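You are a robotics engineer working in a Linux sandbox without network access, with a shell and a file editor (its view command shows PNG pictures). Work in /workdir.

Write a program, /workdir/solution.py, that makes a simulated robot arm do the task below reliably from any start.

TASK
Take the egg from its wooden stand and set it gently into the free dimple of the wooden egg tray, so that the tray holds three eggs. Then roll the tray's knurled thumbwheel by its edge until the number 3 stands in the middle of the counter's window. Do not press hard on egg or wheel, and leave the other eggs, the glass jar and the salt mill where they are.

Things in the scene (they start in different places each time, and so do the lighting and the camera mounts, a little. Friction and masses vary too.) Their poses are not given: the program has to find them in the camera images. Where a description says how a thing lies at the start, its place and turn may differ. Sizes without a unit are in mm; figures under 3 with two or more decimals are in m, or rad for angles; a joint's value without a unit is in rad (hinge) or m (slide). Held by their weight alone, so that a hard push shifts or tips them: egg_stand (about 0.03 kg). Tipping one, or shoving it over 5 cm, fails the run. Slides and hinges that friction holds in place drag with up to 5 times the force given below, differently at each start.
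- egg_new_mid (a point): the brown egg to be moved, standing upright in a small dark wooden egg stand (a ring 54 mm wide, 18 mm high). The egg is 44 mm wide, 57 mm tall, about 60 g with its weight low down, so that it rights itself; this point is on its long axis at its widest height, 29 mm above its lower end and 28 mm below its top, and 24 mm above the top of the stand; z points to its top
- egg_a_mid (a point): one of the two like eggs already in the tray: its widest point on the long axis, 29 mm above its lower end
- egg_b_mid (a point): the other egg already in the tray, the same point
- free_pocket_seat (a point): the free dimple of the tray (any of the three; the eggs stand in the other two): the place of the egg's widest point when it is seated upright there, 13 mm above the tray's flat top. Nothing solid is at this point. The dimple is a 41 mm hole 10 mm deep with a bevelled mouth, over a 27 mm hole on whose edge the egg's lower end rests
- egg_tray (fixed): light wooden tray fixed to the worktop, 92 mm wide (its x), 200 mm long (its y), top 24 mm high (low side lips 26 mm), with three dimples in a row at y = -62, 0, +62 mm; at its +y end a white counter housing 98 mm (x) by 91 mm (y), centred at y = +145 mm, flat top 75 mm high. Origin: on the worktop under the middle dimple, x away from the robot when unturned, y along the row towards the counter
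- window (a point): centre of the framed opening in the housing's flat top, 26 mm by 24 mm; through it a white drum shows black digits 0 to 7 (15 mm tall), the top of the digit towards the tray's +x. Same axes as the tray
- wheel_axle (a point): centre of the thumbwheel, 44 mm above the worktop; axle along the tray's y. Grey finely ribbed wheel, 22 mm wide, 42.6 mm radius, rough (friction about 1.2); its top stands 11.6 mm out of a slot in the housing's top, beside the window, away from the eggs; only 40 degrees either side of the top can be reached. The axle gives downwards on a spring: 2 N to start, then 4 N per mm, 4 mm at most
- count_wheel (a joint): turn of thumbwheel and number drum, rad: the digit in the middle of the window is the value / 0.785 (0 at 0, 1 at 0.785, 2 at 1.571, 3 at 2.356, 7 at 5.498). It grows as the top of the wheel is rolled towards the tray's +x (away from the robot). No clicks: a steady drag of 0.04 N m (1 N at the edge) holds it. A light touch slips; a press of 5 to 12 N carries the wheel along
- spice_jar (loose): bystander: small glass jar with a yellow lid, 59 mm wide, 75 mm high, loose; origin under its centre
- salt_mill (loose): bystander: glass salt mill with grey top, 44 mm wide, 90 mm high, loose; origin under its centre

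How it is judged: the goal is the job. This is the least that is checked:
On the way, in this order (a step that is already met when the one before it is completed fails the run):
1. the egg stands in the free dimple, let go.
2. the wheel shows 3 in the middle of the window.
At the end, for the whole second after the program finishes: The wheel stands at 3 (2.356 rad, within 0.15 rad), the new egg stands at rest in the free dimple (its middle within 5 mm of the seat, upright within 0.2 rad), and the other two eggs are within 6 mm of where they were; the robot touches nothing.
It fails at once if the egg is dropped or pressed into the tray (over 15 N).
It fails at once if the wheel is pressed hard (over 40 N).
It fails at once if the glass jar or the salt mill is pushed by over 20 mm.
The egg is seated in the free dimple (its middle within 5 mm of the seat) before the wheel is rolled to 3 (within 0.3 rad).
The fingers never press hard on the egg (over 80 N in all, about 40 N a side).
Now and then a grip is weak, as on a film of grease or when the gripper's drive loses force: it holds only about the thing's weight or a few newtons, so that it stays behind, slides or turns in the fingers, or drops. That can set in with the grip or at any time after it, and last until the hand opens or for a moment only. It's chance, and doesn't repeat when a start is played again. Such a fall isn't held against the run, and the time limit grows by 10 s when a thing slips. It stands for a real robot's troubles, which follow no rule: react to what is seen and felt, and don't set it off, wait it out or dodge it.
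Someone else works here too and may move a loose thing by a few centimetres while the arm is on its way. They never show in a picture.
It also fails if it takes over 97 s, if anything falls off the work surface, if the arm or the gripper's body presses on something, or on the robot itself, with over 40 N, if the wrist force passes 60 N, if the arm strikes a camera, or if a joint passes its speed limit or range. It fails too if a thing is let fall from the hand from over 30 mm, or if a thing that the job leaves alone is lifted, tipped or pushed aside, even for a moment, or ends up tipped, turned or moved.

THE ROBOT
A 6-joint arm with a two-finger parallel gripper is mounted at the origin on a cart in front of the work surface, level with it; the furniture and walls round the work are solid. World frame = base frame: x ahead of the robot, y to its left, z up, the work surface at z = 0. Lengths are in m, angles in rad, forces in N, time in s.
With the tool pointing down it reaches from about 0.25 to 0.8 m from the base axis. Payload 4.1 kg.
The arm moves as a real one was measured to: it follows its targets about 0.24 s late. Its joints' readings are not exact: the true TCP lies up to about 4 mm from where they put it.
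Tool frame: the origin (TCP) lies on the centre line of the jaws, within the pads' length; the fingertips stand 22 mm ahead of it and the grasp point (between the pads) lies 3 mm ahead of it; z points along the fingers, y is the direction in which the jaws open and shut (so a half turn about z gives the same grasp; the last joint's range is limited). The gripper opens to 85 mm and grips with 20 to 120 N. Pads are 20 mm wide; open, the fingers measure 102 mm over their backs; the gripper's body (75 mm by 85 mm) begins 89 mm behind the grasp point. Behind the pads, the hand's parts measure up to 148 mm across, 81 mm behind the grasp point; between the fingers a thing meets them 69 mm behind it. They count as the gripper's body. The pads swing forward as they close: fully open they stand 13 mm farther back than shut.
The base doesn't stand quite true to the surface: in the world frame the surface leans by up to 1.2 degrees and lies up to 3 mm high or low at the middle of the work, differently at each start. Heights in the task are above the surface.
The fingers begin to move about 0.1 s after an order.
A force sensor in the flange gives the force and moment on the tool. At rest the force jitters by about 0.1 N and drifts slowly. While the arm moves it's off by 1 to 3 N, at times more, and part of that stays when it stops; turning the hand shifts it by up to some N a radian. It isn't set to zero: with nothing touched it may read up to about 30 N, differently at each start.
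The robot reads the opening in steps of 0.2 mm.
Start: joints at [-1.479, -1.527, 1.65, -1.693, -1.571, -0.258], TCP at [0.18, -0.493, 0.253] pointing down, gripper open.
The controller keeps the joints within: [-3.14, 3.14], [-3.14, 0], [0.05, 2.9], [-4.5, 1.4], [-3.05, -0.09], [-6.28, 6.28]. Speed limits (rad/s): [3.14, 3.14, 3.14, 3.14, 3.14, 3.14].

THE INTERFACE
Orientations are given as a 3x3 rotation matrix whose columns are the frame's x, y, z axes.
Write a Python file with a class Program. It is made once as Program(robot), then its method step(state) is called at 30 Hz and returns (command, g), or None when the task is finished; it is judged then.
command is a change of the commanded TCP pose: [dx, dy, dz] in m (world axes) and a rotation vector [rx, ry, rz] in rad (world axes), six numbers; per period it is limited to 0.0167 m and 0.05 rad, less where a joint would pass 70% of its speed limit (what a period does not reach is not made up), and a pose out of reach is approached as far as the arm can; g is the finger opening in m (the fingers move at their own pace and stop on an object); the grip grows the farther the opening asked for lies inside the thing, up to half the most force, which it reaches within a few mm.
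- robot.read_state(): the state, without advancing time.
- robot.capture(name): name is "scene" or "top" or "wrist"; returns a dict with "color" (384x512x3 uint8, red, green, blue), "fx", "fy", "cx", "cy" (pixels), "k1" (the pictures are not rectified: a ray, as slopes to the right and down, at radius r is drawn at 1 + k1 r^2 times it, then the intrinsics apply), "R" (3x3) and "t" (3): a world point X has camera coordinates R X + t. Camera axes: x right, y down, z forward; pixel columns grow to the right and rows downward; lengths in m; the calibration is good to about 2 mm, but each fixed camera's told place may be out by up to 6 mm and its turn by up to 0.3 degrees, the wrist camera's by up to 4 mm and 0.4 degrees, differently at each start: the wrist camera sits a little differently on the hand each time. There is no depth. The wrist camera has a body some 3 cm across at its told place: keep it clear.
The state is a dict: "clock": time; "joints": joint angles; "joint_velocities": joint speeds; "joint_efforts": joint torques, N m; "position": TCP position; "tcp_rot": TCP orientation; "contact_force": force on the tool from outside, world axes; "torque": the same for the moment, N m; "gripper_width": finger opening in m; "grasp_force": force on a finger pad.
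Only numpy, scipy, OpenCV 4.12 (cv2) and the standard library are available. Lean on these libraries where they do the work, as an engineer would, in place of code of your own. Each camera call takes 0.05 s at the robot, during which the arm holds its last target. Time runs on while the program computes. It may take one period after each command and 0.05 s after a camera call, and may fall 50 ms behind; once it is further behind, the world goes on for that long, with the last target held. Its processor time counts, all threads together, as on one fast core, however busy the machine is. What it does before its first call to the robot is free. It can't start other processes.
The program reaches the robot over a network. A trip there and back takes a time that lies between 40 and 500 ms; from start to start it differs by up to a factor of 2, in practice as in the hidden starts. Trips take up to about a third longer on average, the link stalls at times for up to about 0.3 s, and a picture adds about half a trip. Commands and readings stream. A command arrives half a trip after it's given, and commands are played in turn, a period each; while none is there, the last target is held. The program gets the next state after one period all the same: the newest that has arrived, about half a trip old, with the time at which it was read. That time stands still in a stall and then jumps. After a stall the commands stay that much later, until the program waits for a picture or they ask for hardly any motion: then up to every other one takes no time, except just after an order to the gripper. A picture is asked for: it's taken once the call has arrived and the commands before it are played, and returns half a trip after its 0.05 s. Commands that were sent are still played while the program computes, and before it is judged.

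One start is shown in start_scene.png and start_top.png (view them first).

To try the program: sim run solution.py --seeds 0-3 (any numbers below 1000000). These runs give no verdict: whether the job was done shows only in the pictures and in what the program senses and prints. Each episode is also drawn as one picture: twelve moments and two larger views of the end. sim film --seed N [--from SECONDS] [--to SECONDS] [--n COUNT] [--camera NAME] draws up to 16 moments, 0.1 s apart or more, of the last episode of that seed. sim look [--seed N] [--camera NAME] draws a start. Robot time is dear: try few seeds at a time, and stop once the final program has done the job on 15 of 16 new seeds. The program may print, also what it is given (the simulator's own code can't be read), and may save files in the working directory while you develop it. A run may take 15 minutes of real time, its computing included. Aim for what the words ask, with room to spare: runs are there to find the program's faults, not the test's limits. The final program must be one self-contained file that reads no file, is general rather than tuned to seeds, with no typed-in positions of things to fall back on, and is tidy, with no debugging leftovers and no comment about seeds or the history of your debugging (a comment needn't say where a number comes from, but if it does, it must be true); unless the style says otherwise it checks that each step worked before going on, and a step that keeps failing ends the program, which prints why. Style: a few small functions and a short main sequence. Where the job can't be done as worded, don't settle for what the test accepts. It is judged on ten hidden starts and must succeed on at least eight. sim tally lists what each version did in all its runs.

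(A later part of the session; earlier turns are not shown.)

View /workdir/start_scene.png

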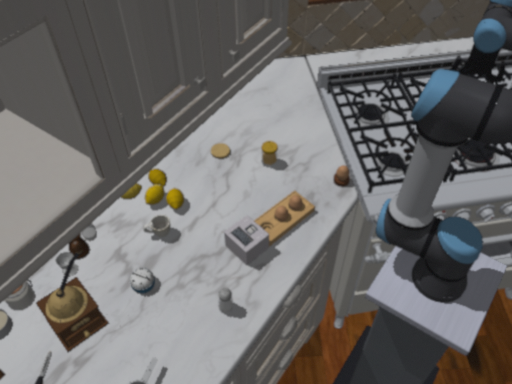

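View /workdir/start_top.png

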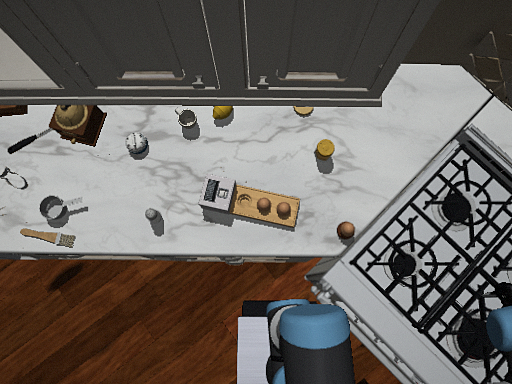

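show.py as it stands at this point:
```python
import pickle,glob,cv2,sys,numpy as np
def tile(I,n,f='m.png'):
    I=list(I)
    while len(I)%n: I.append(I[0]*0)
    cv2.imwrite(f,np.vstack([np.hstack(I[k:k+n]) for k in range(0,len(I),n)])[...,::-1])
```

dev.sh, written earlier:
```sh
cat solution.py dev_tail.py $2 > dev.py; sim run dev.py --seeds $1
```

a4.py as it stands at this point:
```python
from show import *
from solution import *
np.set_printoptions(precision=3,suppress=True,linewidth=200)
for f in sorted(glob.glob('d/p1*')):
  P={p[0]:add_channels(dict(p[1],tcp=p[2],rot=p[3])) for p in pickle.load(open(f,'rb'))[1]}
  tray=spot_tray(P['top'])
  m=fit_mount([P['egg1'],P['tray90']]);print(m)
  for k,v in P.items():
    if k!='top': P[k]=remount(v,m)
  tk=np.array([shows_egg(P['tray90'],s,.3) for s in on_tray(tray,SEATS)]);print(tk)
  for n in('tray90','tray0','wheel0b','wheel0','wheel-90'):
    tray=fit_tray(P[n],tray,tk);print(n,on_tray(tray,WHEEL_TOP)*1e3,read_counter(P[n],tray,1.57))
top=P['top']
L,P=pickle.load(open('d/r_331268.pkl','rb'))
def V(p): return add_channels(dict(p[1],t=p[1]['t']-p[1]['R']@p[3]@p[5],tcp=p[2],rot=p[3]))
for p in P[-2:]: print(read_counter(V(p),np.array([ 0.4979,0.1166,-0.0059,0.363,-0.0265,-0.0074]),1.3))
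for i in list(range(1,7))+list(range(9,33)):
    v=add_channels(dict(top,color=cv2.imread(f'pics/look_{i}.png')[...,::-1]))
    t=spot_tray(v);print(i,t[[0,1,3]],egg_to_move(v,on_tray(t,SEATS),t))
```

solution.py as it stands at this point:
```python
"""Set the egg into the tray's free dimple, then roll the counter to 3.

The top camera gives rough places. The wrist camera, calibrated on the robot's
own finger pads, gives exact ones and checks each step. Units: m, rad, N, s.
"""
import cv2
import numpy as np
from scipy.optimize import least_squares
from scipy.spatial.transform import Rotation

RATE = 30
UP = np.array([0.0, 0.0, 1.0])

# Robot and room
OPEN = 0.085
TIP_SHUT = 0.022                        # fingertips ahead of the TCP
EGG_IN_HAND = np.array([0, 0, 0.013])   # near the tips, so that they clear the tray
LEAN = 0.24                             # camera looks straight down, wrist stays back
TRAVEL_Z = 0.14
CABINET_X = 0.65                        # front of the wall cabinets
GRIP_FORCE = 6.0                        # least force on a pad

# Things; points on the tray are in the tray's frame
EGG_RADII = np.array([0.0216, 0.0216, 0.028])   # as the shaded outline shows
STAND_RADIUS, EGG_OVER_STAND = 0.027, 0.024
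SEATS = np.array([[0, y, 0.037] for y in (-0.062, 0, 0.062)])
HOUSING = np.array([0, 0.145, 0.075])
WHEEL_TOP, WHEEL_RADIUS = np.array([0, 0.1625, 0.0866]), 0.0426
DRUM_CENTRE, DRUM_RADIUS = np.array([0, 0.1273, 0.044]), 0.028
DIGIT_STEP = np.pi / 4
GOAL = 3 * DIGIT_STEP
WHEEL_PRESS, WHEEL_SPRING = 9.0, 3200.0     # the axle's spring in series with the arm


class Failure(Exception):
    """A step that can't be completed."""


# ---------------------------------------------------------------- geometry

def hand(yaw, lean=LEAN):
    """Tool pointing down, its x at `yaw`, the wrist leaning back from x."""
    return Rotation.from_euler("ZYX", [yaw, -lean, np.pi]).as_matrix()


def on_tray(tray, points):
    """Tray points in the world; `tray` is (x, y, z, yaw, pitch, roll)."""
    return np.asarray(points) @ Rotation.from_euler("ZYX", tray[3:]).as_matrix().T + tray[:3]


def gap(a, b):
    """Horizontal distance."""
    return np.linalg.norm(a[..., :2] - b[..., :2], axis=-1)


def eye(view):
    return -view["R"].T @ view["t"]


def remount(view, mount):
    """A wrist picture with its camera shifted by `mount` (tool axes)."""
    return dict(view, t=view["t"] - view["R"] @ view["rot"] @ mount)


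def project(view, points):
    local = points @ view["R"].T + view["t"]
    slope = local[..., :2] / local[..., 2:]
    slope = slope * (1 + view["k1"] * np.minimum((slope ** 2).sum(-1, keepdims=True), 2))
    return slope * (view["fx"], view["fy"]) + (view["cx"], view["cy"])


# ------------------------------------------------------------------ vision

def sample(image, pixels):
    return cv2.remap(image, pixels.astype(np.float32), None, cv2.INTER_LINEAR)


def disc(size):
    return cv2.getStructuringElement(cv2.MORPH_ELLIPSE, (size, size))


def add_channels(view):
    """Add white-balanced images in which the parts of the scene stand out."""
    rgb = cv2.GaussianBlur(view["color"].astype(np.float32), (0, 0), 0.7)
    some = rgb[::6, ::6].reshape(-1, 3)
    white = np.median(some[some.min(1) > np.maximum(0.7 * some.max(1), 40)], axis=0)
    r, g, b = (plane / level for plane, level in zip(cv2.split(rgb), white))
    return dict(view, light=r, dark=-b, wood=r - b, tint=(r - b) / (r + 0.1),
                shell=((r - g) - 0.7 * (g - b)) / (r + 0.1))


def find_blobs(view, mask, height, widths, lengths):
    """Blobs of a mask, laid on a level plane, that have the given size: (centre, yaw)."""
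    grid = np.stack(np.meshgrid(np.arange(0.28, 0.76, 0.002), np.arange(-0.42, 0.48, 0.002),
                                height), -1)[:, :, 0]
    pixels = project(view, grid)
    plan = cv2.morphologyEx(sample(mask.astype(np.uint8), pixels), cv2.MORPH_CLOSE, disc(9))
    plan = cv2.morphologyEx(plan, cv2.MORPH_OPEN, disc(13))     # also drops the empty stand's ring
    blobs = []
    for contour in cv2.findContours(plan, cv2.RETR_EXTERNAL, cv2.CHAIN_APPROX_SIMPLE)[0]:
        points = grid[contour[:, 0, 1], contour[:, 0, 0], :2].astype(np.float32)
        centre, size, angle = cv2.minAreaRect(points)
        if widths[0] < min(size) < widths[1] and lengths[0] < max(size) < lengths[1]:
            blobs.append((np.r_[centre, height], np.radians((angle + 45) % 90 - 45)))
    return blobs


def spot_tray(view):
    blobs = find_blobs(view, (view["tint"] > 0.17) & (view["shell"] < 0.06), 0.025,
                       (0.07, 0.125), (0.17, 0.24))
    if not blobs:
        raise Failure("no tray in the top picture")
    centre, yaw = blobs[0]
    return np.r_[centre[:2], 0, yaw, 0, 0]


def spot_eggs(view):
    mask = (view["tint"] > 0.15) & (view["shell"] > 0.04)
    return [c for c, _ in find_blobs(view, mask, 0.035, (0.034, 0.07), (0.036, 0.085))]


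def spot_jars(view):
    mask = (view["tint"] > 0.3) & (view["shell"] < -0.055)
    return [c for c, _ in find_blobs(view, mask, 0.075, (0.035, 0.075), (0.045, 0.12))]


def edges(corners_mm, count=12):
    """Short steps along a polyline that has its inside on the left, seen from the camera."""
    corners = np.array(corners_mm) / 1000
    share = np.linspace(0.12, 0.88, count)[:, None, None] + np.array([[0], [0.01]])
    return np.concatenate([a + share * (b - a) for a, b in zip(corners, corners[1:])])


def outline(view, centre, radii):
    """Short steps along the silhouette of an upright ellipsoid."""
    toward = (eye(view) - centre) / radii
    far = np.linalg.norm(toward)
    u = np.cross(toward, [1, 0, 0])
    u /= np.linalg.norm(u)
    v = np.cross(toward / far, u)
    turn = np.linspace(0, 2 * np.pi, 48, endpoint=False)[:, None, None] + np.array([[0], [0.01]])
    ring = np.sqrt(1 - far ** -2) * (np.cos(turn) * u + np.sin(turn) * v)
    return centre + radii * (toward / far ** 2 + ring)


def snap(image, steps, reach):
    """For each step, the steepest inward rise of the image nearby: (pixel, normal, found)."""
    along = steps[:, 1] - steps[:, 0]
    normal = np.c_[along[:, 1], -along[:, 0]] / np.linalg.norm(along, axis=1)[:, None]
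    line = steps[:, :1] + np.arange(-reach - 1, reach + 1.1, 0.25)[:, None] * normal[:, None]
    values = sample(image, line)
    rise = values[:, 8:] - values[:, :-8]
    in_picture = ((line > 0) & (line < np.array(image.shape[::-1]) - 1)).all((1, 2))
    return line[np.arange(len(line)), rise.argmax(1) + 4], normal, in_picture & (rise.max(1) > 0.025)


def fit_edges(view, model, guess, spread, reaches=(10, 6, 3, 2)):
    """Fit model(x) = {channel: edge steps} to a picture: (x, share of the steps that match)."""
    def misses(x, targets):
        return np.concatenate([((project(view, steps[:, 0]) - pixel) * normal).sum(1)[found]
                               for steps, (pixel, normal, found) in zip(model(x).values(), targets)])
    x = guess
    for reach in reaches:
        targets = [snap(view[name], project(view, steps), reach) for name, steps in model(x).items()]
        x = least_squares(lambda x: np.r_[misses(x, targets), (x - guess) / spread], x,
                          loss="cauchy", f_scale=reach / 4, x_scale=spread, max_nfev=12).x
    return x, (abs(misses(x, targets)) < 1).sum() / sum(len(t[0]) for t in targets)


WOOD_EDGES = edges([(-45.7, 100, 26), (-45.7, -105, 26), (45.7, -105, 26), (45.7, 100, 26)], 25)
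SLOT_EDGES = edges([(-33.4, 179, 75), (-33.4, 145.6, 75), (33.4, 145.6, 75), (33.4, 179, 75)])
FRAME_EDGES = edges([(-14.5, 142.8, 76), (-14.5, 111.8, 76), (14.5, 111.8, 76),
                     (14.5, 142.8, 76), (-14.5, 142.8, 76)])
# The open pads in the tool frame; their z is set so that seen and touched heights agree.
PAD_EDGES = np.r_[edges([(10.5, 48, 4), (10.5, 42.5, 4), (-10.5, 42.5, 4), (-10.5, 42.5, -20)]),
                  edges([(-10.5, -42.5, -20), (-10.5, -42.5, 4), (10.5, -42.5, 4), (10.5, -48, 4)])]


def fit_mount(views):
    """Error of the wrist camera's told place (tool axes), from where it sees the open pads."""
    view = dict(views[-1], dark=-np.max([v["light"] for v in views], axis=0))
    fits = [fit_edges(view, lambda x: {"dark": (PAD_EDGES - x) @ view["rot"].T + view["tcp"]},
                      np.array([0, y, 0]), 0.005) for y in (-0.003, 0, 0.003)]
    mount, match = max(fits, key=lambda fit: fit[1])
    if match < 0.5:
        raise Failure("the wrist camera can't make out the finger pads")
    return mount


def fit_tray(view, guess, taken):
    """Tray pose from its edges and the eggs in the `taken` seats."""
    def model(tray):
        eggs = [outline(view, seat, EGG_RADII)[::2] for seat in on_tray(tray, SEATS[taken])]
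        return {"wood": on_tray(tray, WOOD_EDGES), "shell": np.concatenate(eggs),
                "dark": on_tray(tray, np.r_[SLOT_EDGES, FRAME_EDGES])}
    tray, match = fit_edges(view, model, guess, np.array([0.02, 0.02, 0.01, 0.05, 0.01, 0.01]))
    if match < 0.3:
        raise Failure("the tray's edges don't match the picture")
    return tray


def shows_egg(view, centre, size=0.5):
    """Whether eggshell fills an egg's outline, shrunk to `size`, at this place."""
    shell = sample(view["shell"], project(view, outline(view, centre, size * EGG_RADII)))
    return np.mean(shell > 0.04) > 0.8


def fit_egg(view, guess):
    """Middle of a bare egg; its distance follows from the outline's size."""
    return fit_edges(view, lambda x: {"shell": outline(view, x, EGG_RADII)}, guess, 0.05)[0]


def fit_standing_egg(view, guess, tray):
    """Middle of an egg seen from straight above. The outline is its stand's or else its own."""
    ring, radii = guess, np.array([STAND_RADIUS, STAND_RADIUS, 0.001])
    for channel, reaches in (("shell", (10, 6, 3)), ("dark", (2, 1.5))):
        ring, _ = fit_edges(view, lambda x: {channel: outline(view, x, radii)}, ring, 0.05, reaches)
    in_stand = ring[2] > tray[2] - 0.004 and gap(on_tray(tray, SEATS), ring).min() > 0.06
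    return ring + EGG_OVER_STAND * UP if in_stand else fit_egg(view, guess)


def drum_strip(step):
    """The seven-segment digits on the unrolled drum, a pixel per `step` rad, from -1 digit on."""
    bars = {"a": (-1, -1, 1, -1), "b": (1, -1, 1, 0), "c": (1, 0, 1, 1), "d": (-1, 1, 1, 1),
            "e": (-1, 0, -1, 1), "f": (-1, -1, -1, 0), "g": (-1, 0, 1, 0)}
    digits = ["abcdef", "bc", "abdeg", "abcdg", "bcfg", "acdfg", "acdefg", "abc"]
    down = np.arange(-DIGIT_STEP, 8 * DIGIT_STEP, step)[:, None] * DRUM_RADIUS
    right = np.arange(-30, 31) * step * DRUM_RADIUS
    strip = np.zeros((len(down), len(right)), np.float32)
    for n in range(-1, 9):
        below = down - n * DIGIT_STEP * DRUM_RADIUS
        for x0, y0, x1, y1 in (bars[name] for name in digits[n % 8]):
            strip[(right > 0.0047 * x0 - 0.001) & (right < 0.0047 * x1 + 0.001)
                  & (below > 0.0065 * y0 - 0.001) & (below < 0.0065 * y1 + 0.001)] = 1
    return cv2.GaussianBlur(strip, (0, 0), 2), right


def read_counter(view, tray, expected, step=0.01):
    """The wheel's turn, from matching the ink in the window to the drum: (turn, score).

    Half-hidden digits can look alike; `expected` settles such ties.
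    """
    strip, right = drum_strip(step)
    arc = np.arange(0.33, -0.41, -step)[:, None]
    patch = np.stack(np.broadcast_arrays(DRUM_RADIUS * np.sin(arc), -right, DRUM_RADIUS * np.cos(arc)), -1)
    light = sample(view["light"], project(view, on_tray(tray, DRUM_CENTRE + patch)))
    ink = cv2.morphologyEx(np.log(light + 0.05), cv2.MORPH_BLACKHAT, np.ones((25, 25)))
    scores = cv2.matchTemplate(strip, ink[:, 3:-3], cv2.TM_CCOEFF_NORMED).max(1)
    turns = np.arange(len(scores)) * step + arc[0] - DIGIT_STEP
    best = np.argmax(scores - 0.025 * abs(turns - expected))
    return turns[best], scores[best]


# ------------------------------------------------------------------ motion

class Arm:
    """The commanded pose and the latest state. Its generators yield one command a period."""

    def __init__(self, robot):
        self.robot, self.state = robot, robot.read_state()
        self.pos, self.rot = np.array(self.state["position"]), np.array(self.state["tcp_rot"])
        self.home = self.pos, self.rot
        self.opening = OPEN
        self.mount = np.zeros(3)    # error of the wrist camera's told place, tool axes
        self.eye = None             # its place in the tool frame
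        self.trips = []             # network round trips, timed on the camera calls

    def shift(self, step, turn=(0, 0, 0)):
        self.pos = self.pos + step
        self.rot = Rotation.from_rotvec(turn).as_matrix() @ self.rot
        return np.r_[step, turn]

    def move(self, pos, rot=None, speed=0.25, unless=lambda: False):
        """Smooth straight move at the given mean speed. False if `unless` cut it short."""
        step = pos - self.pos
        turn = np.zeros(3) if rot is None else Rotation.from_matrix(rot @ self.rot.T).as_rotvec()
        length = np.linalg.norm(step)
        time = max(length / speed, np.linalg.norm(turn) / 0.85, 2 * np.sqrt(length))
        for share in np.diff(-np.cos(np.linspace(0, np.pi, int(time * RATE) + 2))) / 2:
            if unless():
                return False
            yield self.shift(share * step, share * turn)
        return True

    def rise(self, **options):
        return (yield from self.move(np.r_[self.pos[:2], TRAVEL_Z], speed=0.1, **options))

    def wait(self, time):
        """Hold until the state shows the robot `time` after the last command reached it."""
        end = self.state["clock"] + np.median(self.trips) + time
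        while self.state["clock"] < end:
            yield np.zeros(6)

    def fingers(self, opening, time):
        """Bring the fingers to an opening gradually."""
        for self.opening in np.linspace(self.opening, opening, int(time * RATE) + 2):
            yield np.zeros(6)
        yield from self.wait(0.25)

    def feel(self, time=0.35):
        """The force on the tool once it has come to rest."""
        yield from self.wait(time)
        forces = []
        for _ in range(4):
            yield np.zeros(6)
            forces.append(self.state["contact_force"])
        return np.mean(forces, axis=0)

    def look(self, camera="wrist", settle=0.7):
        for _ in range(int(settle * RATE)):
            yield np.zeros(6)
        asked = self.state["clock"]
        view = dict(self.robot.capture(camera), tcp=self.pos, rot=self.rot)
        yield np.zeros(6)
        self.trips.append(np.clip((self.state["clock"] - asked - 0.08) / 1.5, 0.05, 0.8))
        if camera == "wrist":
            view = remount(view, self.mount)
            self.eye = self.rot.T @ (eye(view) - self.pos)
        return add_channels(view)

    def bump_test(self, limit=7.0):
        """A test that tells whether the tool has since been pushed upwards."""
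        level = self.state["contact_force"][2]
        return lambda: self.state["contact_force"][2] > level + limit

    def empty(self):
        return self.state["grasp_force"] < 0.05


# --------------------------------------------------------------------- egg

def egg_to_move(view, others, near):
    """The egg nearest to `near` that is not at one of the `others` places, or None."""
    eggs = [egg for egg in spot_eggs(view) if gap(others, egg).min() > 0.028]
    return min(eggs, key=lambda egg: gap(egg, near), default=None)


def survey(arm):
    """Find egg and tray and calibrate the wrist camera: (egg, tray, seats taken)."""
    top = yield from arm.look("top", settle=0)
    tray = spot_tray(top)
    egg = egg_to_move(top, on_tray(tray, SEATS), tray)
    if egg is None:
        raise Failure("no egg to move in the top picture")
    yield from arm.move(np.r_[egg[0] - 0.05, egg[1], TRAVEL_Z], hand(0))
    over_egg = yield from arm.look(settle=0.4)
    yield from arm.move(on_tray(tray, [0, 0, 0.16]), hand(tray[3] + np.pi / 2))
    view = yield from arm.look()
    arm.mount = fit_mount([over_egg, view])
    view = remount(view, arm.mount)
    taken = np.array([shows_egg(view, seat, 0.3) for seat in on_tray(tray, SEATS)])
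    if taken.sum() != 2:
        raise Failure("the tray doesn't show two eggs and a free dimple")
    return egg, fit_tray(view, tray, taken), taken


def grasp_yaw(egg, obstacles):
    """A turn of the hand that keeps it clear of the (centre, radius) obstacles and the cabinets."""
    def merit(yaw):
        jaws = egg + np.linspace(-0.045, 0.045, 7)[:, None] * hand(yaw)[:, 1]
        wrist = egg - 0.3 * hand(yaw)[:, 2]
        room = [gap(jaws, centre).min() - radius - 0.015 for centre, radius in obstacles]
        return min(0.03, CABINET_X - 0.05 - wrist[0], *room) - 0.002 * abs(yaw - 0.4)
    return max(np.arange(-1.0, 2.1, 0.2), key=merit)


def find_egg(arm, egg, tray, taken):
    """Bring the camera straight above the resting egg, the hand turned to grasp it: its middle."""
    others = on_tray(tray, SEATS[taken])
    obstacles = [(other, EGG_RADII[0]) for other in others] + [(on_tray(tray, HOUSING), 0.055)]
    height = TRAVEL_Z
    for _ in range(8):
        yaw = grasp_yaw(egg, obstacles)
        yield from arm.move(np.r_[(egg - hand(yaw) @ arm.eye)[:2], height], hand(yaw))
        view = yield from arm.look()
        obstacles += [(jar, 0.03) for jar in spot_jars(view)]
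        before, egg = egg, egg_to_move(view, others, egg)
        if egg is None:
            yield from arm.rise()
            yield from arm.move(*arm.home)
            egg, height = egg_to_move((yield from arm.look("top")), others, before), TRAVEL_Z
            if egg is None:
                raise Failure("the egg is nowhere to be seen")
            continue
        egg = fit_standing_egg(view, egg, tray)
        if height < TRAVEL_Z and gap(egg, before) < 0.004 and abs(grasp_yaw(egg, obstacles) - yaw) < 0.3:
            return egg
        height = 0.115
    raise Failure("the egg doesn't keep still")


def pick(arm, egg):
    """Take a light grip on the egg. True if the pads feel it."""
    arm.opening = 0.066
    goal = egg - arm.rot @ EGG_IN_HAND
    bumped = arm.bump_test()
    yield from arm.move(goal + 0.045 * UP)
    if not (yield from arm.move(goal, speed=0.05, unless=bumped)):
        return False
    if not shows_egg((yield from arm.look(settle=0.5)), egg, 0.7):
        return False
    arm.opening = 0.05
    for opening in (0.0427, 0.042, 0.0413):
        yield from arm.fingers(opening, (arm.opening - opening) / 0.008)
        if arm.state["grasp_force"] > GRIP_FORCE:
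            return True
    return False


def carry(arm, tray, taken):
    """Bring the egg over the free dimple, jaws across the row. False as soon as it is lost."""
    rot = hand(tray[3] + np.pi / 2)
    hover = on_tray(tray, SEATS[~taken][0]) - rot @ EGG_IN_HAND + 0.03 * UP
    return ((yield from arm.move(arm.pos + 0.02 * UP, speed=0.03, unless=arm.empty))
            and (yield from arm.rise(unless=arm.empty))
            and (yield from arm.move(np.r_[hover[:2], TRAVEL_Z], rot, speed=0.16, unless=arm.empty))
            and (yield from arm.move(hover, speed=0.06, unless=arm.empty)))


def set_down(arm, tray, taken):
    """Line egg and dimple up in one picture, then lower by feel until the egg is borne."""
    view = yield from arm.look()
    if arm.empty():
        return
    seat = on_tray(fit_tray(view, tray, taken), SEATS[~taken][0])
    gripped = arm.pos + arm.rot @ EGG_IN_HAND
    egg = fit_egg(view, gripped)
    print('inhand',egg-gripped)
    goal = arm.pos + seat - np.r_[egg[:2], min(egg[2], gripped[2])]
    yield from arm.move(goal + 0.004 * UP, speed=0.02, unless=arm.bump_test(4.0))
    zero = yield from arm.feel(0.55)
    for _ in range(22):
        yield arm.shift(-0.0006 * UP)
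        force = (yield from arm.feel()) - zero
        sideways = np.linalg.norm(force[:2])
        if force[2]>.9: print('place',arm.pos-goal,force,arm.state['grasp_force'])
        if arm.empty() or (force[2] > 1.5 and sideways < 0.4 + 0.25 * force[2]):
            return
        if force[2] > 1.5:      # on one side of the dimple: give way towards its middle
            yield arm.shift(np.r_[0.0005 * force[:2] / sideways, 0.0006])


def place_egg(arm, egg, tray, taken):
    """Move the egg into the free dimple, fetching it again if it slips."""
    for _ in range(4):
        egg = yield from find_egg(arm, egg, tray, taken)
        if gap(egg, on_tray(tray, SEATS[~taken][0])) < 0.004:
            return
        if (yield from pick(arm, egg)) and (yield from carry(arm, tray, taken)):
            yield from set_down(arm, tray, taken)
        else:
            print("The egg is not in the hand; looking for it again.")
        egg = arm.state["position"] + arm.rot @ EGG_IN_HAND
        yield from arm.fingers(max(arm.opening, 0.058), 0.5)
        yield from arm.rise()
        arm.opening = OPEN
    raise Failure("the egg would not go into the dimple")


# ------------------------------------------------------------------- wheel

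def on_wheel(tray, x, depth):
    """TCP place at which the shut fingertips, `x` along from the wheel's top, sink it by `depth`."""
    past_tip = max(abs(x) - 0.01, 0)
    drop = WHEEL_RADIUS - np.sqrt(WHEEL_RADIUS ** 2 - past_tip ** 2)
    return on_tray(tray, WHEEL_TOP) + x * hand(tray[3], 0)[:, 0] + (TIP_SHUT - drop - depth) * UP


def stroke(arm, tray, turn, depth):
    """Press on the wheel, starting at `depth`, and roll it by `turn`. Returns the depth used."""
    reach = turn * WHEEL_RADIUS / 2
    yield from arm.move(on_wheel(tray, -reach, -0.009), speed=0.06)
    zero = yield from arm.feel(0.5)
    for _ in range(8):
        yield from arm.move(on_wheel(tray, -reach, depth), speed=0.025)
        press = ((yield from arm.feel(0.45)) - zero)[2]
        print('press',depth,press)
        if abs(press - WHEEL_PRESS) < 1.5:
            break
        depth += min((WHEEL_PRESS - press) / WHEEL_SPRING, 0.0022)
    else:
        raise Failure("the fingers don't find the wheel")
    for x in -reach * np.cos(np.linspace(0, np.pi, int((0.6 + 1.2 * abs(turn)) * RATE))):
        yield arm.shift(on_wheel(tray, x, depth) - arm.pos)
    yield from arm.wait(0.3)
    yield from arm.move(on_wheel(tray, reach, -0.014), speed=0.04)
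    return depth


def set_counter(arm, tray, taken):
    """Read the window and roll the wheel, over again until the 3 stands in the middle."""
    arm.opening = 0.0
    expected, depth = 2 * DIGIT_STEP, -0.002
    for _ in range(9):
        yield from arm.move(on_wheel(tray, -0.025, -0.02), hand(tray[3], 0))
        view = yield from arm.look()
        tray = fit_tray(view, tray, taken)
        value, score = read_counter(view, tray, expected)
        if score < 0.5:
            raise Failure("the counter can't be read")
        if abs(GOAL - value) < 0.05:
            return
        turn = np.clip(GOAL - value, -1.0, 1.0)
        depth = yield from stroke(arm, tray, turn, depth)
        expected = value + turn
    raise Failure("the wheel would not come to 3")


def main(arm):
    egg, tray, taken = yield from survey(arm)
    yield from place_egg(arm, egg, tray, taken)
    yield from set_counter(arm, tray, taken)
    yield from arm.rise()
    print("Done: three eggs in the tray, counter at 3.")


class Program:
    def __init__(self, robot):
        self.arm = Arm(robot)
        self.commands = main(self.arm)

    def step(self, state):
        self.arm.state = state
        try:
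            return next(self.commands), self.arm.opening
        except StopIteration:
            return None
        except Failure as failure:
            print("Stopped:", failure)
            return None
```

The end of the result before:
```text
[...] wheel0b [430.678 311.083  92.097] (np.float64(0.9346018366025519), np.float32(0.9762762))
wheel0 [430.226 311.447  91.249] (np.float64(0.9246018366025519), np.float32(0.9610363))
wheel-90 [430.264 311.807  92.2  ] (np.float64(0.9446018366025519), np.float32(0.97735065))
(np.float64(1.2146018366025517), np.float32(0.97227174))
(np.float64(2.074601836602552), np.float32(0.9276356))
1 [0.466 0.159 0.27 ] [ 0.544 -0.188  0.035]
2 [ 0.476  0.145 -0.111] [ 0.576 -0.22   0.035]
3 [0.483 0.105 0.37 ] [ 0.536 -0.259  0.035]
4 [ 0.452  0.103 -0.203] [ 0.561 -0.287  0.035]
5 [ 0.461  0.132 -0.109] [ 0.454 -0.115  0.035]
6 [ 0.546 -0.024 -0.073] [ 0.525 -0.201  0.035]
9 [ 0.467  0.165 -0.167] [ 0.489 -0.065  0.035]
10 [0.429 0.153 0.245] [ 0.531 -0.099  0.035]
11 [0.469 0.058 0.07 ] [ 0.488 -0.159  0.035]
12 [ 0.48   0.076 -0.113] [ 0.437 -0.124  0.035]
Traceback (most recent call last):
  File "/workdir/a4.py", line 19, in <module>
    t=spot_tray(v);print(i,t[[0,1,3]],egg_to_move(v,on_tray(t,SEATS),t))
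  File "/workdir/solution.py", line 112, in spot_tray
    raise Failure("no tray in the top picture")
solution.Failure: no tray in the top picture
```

```bash
cd /workdir; python3 - <<'E'
s=open('solution.py').read()
def rep(a,b):
    global s
    assert a in s,a
    s=s.replace(a,b)
rep('widths, lengths):','widths, lengths, holes=3, specks=3):')
rep('''(centre, yaw)."""''','''(centre, yaw).

    `holes` are filled and `specks` dropped first; both are sizes in cells of 2 mm.
    """''')
rep('disc(9)','disc(holes)');rep("disc(13))     # also drops the empty stand's ring","disc(specks))")
rep('''def spot_eggs(view):
''','''def spot_eggs(view):
    """Solid egg-coloured blobs; the thin ring of the empty stand is dropped."""
''')
rep('(0.036, 0.085))','(0.036, 0.085), 7, 13)')
open('solution.py','w').write(s)
E
cat > a6.py <<'E'
from show import *
from solution import *
np.set_printoptions(precision=3,suppress=True,linewidth=200)
top=pickle.load(open(sorted(glob.glob('d/p1*'))[1],'rb'))[1][0][1];I=[]
for i in list(range(1,7))+list(range(9,33)):
    v=add_channels(dict(top,color=cv2.imread(f'pics/look_{i}.png')[...,::-1]))
    t=spot_tray(v);e=egg_to_move(v,on_tray(t,SEATS),t)
    w=sample(v['shell'],project(v,on_tray(t,WOOD_EDGES*[.75,.9,1])))
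    print(i,t[[0,1,3]],e,np.percentile(w,[10,50,90]),np.percentile(sample(v['shell'],project(v,outline(v,e,EGG_RADII*.6))),[10,50]))
    I.append(cv2.applyColorMap(np.clip((v['shell'][90:280,110:420]+.1)*850,0,255).astype(np.uint8),cv2.COLORMAP_JET)[...,::-1])
tile(I,6)
E
python3 a6.py
```

View /workdir/m.png

```text
1 [0.466 0.159 0.268] [ 0.544 -0.188  0.035] [0.004 0.011 0.016] [0.105 0.119]
2 [ 0.476  0.145 -0.111] [ 0.576 -0.22   0.035] [-0.001  0.009  0.017] [0.076 0.11 ]
3 [0.483 0.105 0.37 ] [ 0.536 -0.259  0.035] [-0.001  0.004  0.015] [0.084 0.106]
4 [ 0.452  0.103 -0.203] [ 0.561 -0.287  0.035] [-0.113 -0.092 -0.052] [0.007 0.11 ]
5 [ 0.462  0.132 -0.116] [ 0.454 -0.115  0.035] [-0.151 -0.108 -0.056] [0.001 0.123]
6 [ 0.546 -0.023 -0.073] [ 0.526 -0.202  0.035] [-0.164 -0.077 -0.018] [0.016 0.084]
9 [ 0.468  0.165 -0.167] [ 0.489 -0.065  0.035] [-0.052 -0.032  0.013] [0.077 0.108]
10 [0.429 0.153 0.245] [ 0.531 -0.098  0.035] [-0.214 -0.136 -0.113] [-0.015  0.132]
11 [0.47  0.059 0.059] [ 0.488 -0.159  0.035] [0.007 0.038 0.055] [0.043 0.116]
12 [ 0.48   0.077 -0.112] [ 0.437 -0.124  0.035] [0.022 0.03  0.037] [0.092 0.108]
13 [ 0.403  0.088 -0.315] [ 0.553 -0.271  0.035] [0.037 0.043 0.05 ] [0.098 0.116]
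14 [ 0.436  0.159 -0.232] [ 0.588 -0.291  0.035] [0.012 0.018 0.025] [0.064 0.107]
15 [ 0.487  0.129 -0.139] [ 0.618 -0.174  0.035] [0.013 0.018 0.027] [0.078 0.089]
16 [0.49  0.025 0.2  ] [ 0.559 -0.163  0.035] [0.006 0.013 0.019] [0.092 0.118]
17 [ 0.461  0.131 -0.339] [ 0.411 -0.18   0.035] [-0.09  -0.042 -0.007] [-0.018  0.084]
18 [ 0.459  0.083 -0.137] [ 0.531 -0.103  0.035] [-0.081 -0.053 -0.02 ] [0.045 0.112]
Traceback (most recent call last):
  File "/workdir/a6.py", line 7, in <module>
    t=spot_tray(v);e=egg_to_move(v,on_tray(t,SEATS),t)
  File "/workdir/solution.py", line 115, in spot_tray
    raise Failure("no tray in the top picture")
solution.Failure: no tray in the top picture
```

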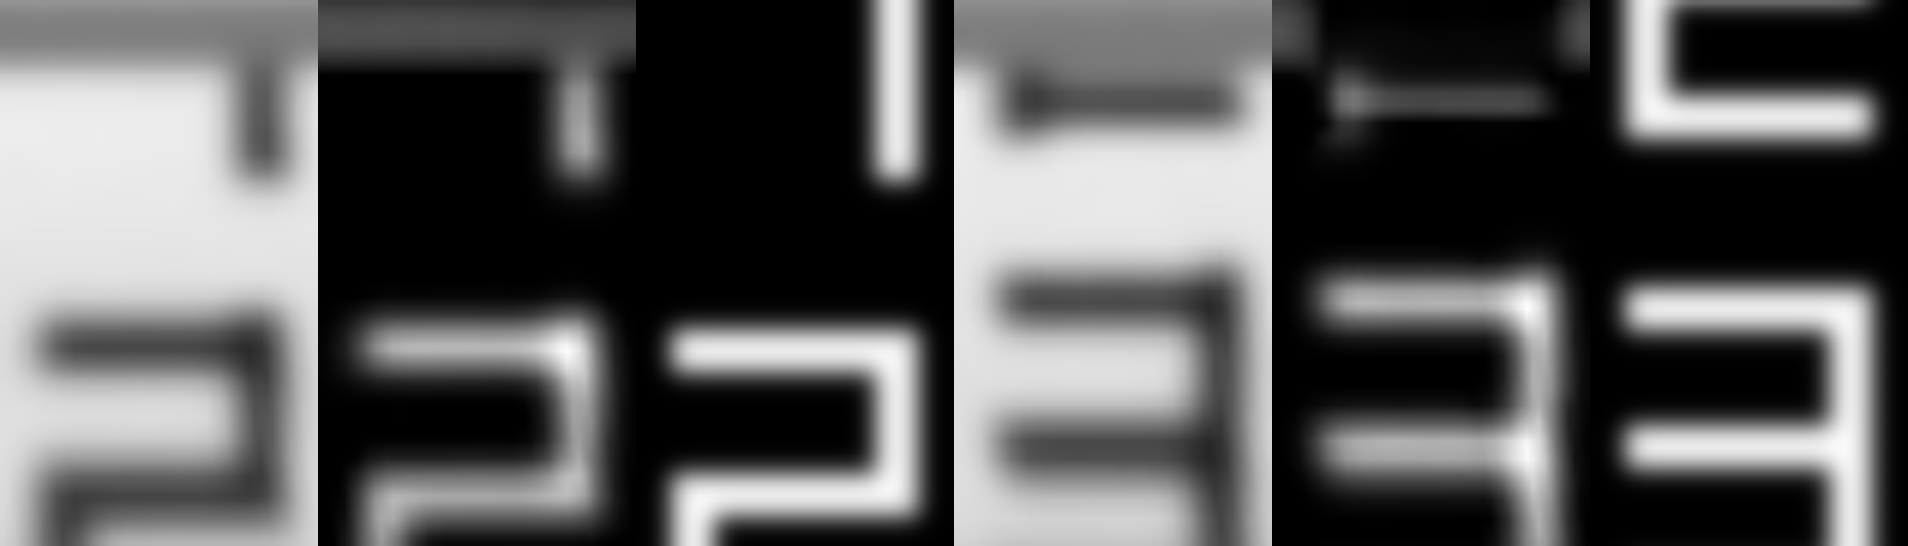

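```bash
cd /workdir; python3 - <<'E'
s=open('solution.py').read()
def rep(a,b):
    global s
    assert a in s,a
    s=s.replace(a,b)
rep('''(r + 0.1))


def find''','''(r + 0.1), redness=(r - g) / np.maximum(r - b, 0.02))


def find''')
rep('''    blobs = find_blobs(view, (view["tint"] > 0.17) & (view["shell"] < 0.06), 0.025,
                       (0.07, 0.125), (0.17, 0.24))
    if not blobs:
        raise Failure("no tray in the top picture")
    centre, yaw = blobs[0]
    return np.r_[centre[:2], 0, yaw, 0, 0]
''','''    """Rough tray pose. Narrower bands of hue part the tray from things that touch it in the picture."""
    for low, high in ((-1, 1), (-1, SHELL_REDNESS), (LID_REDNESS, SHELL_REDNESS)):
        mask = (view["tint"] > 0.2) & (view["redness"] > low) & (view["redness"] < high)
        for centre, yaw in find_blobs(view, mask, 0.025, (0.07, 0.115), (0.17, 0.235), specks=5):
            return np.r_[centre[:2], 0, yaw, 0, 0]
    raise Failure("no tray in the top picture")
''')
rep('(view["shell"] > 0.04)','(view["redness"] > SHELL_REDNESS)')
rep('(view["shell"] < -0.055)','(view["redness"] < LID_REDNESS)')
rep('DIGIT_STEP = np','SHELL_REDNESS, LID_REDNESS = 0.51, 0.34         # the wood lies between them\nDIGIT_STEP = np')
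open('solution.py','w').write(s)
E
sed -i "s/v\['shell'\]/v['redness']/g; s/(v\['redness'\]\[90:280,110:420\]+.1)\*850/((v['redness']*(v['tint']>.15))[90:280,110:420]-.25)*600/" a6.py; python3 a6.py
```

View /workdir/m.png

```text
1 [0.466 0.159 0.264] [ 0.544 -0.188  0.035] [0.418 0.427 0.433] [0.563 0.581]
2 [ 0.476  0.145 -0.111] [ 0.576 -0.22   0.035] [0.41  0.424 0.434] [0.525 0.56 ]
3 [0.482 0.105 0.363] [ 0.536 -0.259  0.035] [0.41  0.418 0.434] [0.539 0.564]
4 [ 0.452  0.102 -0.201] [ 0.556 -0.281  0.035] [0.221 0.263 0.33 ] [0.548 0.6  ]
5 [ 0.461  0.131 -0.107] [ 0.451 -0.106  0.035] [0.163 0.23  0.332] [0.53  0.586]
6 [ 0.546 -0.023 -0.077] [ 0.526 -0.202  0.035] [0.064 0.266 0.386] [0.436 0.567]
9 [ 0.468  0.165 -0.172] [ 0.489 -0.065  0.035] [0.342 0.363 0.429] [0.522 0.558]
10 [0.429 0.153 0.248] [ 0.526 -0.093  0.035] [0.031 0.201 0.244] [0.525 0.587]
11 [0.469 0.06  0.059] [ 0.489 -0.159  0.035] [0.418 0.46  0.482] [0.476 0.567]
12 [ 0.48   0.077 -0.113] [ 0.437 -0.124  0.035] [0.444 0.456 0.466] [0.556 0.583]
13 [ 0.406  0.094 -0.316] [ 0.553 -0.271  0.035] [0.464 0.471 0.496] [0.556 0.579]
14 [ 0.436  0.159 -0.227] [ 0.588 -0.292  0.035] [0.429 0.437 0.447] [0.507 0.564]
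15 [ 0.488  0.129 -0.142] [ 0.618 -0.174  0.035] [0.431 0.438 0.45 ] [0.559 0.584]
16 [0.49  0.025 0.205] [ 0.559 -0.163  0.035] [0.42  0.429 0.439] [0.546 0.579]
17 [ 0.461  0.131 -0.343] [ 0.408 -0.173  0.035] [0.241 0.339 0.399] [0.545 0.599]
18 [ 0.459  0.083 -0.136] [ 0.531 -0.103  0.035] [0.292 0.336 0.385] [0.478 0.563]
19 [ 0.48   0.051 -0.08 ] [ 0.523 -0.233  0.035] [0.483 0.491 0.5  ] [0.584 0.608]
20 [ 0.489  0.163 -0.497] [ 0.388 -0.135  0.035] [0.387 0.397 0.409] [0.555 0.573]
21 [ 0.441  0.151 -0.271] [ 0.535 -0.101  0.035] [0.477 0.488 0.498] [0.551 0.578]
22 [0.438 0.103 0.012] [ 0.397 -0.107  0.035] [0.415 0.428 0.449] [0.557 0.581]
23 [ 0.449  0.122 -0.272] [ 0.47  -0.134  0.035] [0.467 0.474 0.484] [0.538 0.571]
Traceback (most recent call last):
  File "/workdir/a6.py", line 9, in <module>
    print(i,t[[0,1,3]],e,np.percentile(w,[10,50,90]),np.percentile(sample(v['redness'],project(v,outline(v,e,EGG_RADII*.6))),[10,50]))
                                                                                                 ~~~~~~~^^^^^^^^^^^^^^^^^^
  File "/workdir/solution.py", line 141, in outline
    toward = (eye(view) - centre) / radii
              ~~~~~~~~~~^~~~~~~~
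TypeError: unsupported operand type(s) for -: 'float' and 'NoneType'
```

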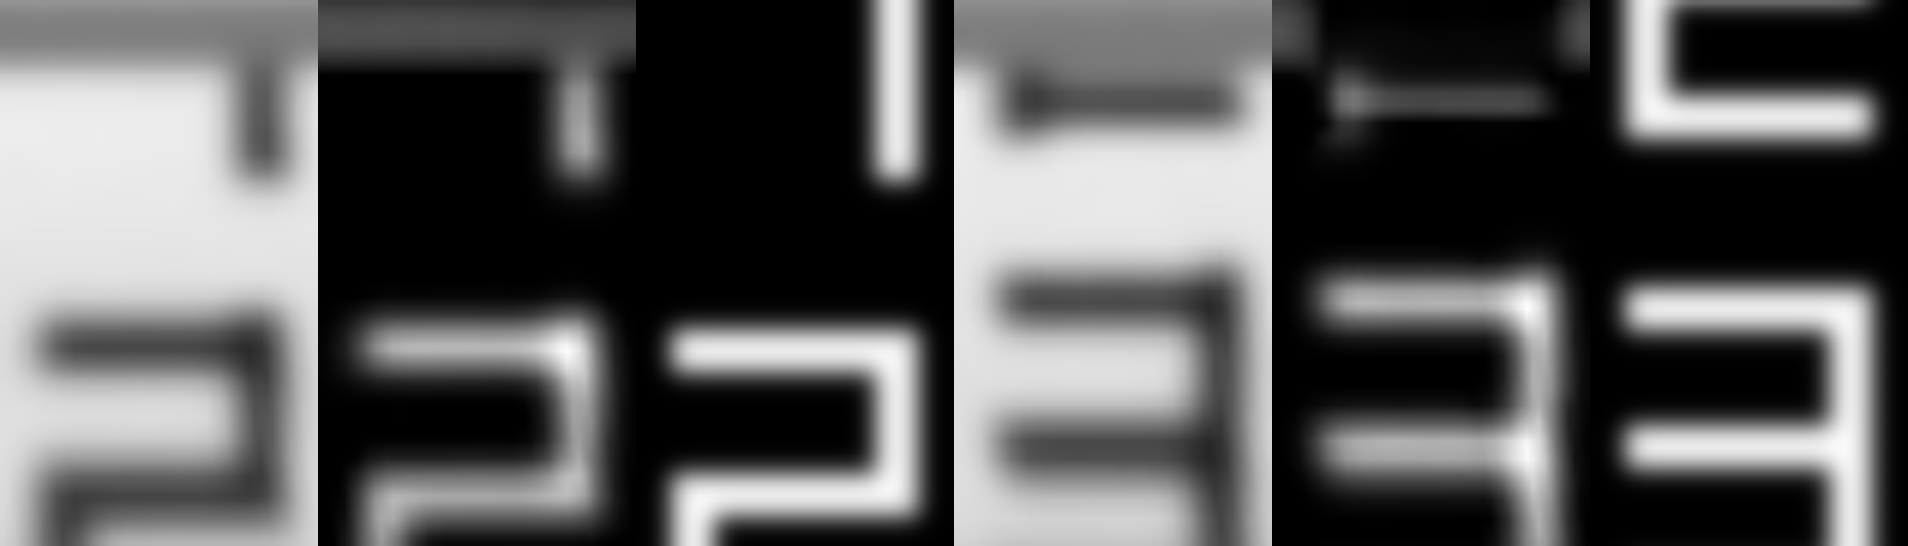

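```bash
cd /workdir; python3 - <<'E'
s=open('solution.py').read()
def rep(a,b):
    global s
    assert a in s,a
    s=s.replace(a,b)
a=s.index('def add_channels');b=s.index('def find_blobs')
s=s[:a]+'''def add_channels(view, shell_redness):
    """Add white-balanced images in which the parts of the scene stand out."""
    rgb = cv2.GaussianBlur(view["color"].astype(np.float32), (0, 0), 0.7)
    some = rgb[::6, ::6].reshape(-1, 3)
    white = np.median(some[some.min(1) > np.maximum(0.7 * some.max(1), 40)], axis=0)
    r, g, b = (plane / level for plane, level in zip(cv2.split(rgb), white))
    tint, redness = (r - b) / (r + 0.1), (r - g) / np.maximum(r - b, 0.02)
    return dict(view, light=r, dark=-b, wood=r - b, tint=tint, redness=redness,
                shell=((r - g) - 0.7 * (g - b)) / (r + 0.1),
                is_shell=(tint > 0.12) & (cv2.medianBlur(redness, 3) > shell_redness))


'''+s[b:]
a=s.index('def spot_eggs');b=s.index('def spot_jars')
s=s[:a]+'''def spot_egg(view, others, near, specks=13):
    """Rough place of the egg nearest to `near` that is none of the `others`, or None.

    The default `specks` drops the thin ring of the empty stand.
    """
    blobs = find_blobs(view, view["is_shell"], 0.035, (0.03, 0.07), (0.036, 0.085), 7, specks)
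    eggs = [egg for egg, _ in blobs if gap(others, egg).min() > 0.028]
    return min(eggs, key=lambda egg: gap(egg, near), default=None)


'''+s[b:]
a=s.index('def egg_to_move');b=s.index('def survey')
s=s[:a]+s[b:]
rep('egg_to_move(top, on_tray(tray, SEATS), tray)','spot_egg(top, on_tray(tray, SEATS), tray, specks=3)')
s=s.replace('egg_to_move','spot_egg')
a=s.index('def shows_egg');b=s.index('def fit_egg')
s=s[:a]+'''def across_egg(view, channel, centre, size):
    """A channel's values along an egg's outline, shrunk to `size`."""
    return sample(view[channel].astype(np.float32), project(view, outline(view, centre, size * EGG_RADII)))


'''+s[b:]
rep('''    taken = np.array([shows_egg(view, seat, 0.3) for seat in on_tray(tray, SEATS)])
    if taken.sum() != 2:''','''    redness = np.array([np.median(across_egg(view, "redness", seat, 0.5)) for seat in on_tray(tray, SEATS)])
    arm.shell_redness = (redness.min() + redness.max()) / 2
    taken = redness > arm.shell_redness
    if taken.sum() != 2 or np.ptp(redness) < 0.025:''')
rep('''    if not shows_egg((yield from arm.look(settle=0.5)), egg, 0.7):''','''    view = yield from arm.look(settle=0.5)
    if across_egg(view, "is_shell", egg, 0.7).mean() < 0.8:''')
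rep('return add_channels(view)','return add_channels(view, self.shell_redness)')
rep('        self.trips = []','        self.shell_redness = SHELL_REDNESS\n        self.trips = []')
rep('> 0.025)\n\n\ndef fit_edges','> 0.018)\n\n\ndef fit_edges')
open('solution.py','w').write(s)
E
cat > a6.py <<'E'
from show import *
from solution import *
np.set_printoptions(precision=3,suppress=True,linewidth=200)
top=pickle.load(open(sorted(glob.glob('d/p1*'))[1],'rb'))[1][0][1];I=[]
for i in list(range(1,7))+list(range(9,33)):
    v=add_channels(dict(top,color=cv2.imread(f'pics/look_{i}.png')[...,::-1]),.51)
    t=spot_tray(v);print(i,t[[0,1,3]],spot_egg(v,on_tray(t,SEATS),t,3),spot_egg(v,on_tray(t,SEATS),t) is None)
E
python3 a6.py | tail -12 && sh dev.sh 13 && sh dev.sh 19
```

```text
21 [ 0.441  0.151 -0.271] [ 0.536 -0.101  0.035] False
22 [0.438 0.103 0.012] [ 0.396 -0.104  0.035] False
23 [ 0.449  0.122 -0.272] [ 0.469 -0.133  0.035] False
24 [0.538 0.108 0.259] [ 0.441 -0.132  0.035] False
25 [0.385 0.231 0.068] [ 0.56  -0.181  0.035] False
26 [ 0.52   0.118 -0.173] [ 0.531 -0.268  0.035] False
27 [ 0.439  0.042 -0.019] [ 0.538 -0.227  0.035] False
28 [0.444 0.074 0.055] [ 0.461 -0.169  0.035] False
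29 [ 0.472  0.089 -0.1  ] [ 0.5   -0.204  0.035] False
30 [ 0.464  0.158 -0.214] [ 0.596 -0.172  0.035] False
31 [ 0.404  0.097 -0.18 ] [ 0.437 -0.231  0.035] False
32 [0.444 0.083 0.024] [ 0.408 -0.086  0.035] False
seed 13: ran (50.18 s, 0.1 s of it while the program computed)
  peaks (forces smoothed over 0.04 s; joint_speed as a share of its limit): {'wrist_N': 9.53, 'joint_speed': 0.54}
  printed:
    d/r_975669.pkl
    5.8 fit_mount [ 0.001  -0.0025 -0.0013] cpu0.03
    5.8 fit_tray [ 0.4949  0.1439  0.0041 -0.1597  0.0014  0.0092] cpu0.04
    8.2 fit_standing_egg [ 0.6282 -0.1676  0.0429] cpu0.02
    9.6 fit_standing_egg [ 0.6281 -0.1675  0.0429] cpu0.02
    18.5 fit_tray [ 0.4942  0.1429  0.0054 -0.1635  0.0033 -0.0053] cpu0.07
    inhand [-0.0001 -0.0005  0.0012]
    place [-0.     -0.     -0.0008] [-0.471  -0.2281  1.0279] 8.136470764875412
    place [-0.     -0.     -0.0014] [-1.1979 -0.3951  4.447 ] 8.342883288860321
    29.9 fit_standing_egg [0.4951 0.1431 0.0401] cpu0.03
    31.2 fit_standing_egg [0.4951 0.1431 0.0417] cpu0.03
    34.1 fit_tray [ 0.4919  0.1431  0.0038 -0.1544  0.0042  0.0035] cpu0.04
    34.1 read_counter (np.float64(0.8846018366025519), np.float32(0.93634355)) cpu0.00
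    press -0.002 0.1718095598512095
    press 0.0002000000000000001 0.31303892773776276
    press 0.0024000000000000002 6.3732857113100065
    press 0.003220848215215623 8.576402318064229
    42.8 fit_tray [ 0.492   0.1432  0.0039 -0.1571 -0.0017  0.0047] cpu0.04
    42.8 read_counter (np.float64(1.9246018366025517), np.float32(0.95868313)) cpu0.00
    press 0.003220848215215623 7.961854839427879
    48.5 fit_tray [ 0.4919  0.1431  0.0036 -0.1553  0.0027  0.0034] cpu0.04
    48.5 read_counter (np.float64(2.354601836602552), np.float32(0.78735834)) cpu0.00
    Done: three eggs in the tray, counter at 3.
seed 13 drawn, picture: /workdir/pics/film_6_13.png
1 run
seed 19: ran (54.03 s, 0.1 s of it while the program computed)
  peaks (forces smoothed over 0.04 s; joint_speed as a share of its limit): {'wrist_N': 12.14, 'joint_speed': 0.51}
  printed:
    d/r_495730.pkl
    5.8 fit_mount [ 0.0017  0.0015 -0.0031] cpu0.03
    5.8 fit_tray [ 0.4671  0.1526  0.0028 -0.2823 -0.0104  0.0213] cpu0.05
    8.1 fit_standing_egg [ 0.5718 -0.1105  0.0422] cpu0.02
    9.5 fit_standing_egg [ 0.5717 -0.1104  0.0423] cpu0.02
    18.5 fit_tray [ 0.4654  0.1522  0.0045 -0.2853 -0.0129  0.02  ] cpu0.06
    inhand [-0.0002 -0.0015  0.001 ]
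    place [ 0.    -0.    -0.002] [ 0.7981 -0.1911  1.0948] 8.229525983333588
    place [ 0.     -0.     -0.0026] [ 0.9278 -0.6234  2.7507] 8.332960903644562
    place [ 0.0004 -0.0003 -0.0026] [ 0.1972 -0.2872  2.3466] 8.313372731208801
    32.5 fit_standing_egg [0.4835 0.2116 0.0378] cpu0.03
    33.9 fit_standing_egg [0.4834 0.2113 0.0391] cpu0.02
    36.7 fit_tray [ 0.4648  0.1527  0.0025 -0.2805 -0.0183  0.0175] cpu0.05
    36.7 read_counter (np.float64(1.1046018366025518), np.float32(0.9241116)) cpu0.00
    press -0.002 0.05615683425428131
    press 0.0002000000000000001 0.060784780121196036
    press 0.0024000000000000002 3.284193609103811
    press 0.004186189497155059 8.051798093977917
    45.7 fit_tray [ 0.4646  0.1524  0.0021 -0.2795 -0.0171  0.0154] cpu0.04
    45.7 read_counter (np.float64(2.1346018366025516), np.float32(0.89524883)) cpu0.00
    press 0.004186189497155059 12.101324583968921
    press 0.003217025564664771 9.256437788861948
    52.4 fit_tray [ 0.4646  0.1523  0.0022 -0.2805 -0.0179  0.0137] cpu0.04
    52.4 read_counter (np.float64(2.354601836602552), np.float32(0.8473874)) cpu0.00
    Done: three eggs in the tray, counter at 3.
seed 19 drawn, picture: /workdir/pics/film_7_19.png
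1 run
```

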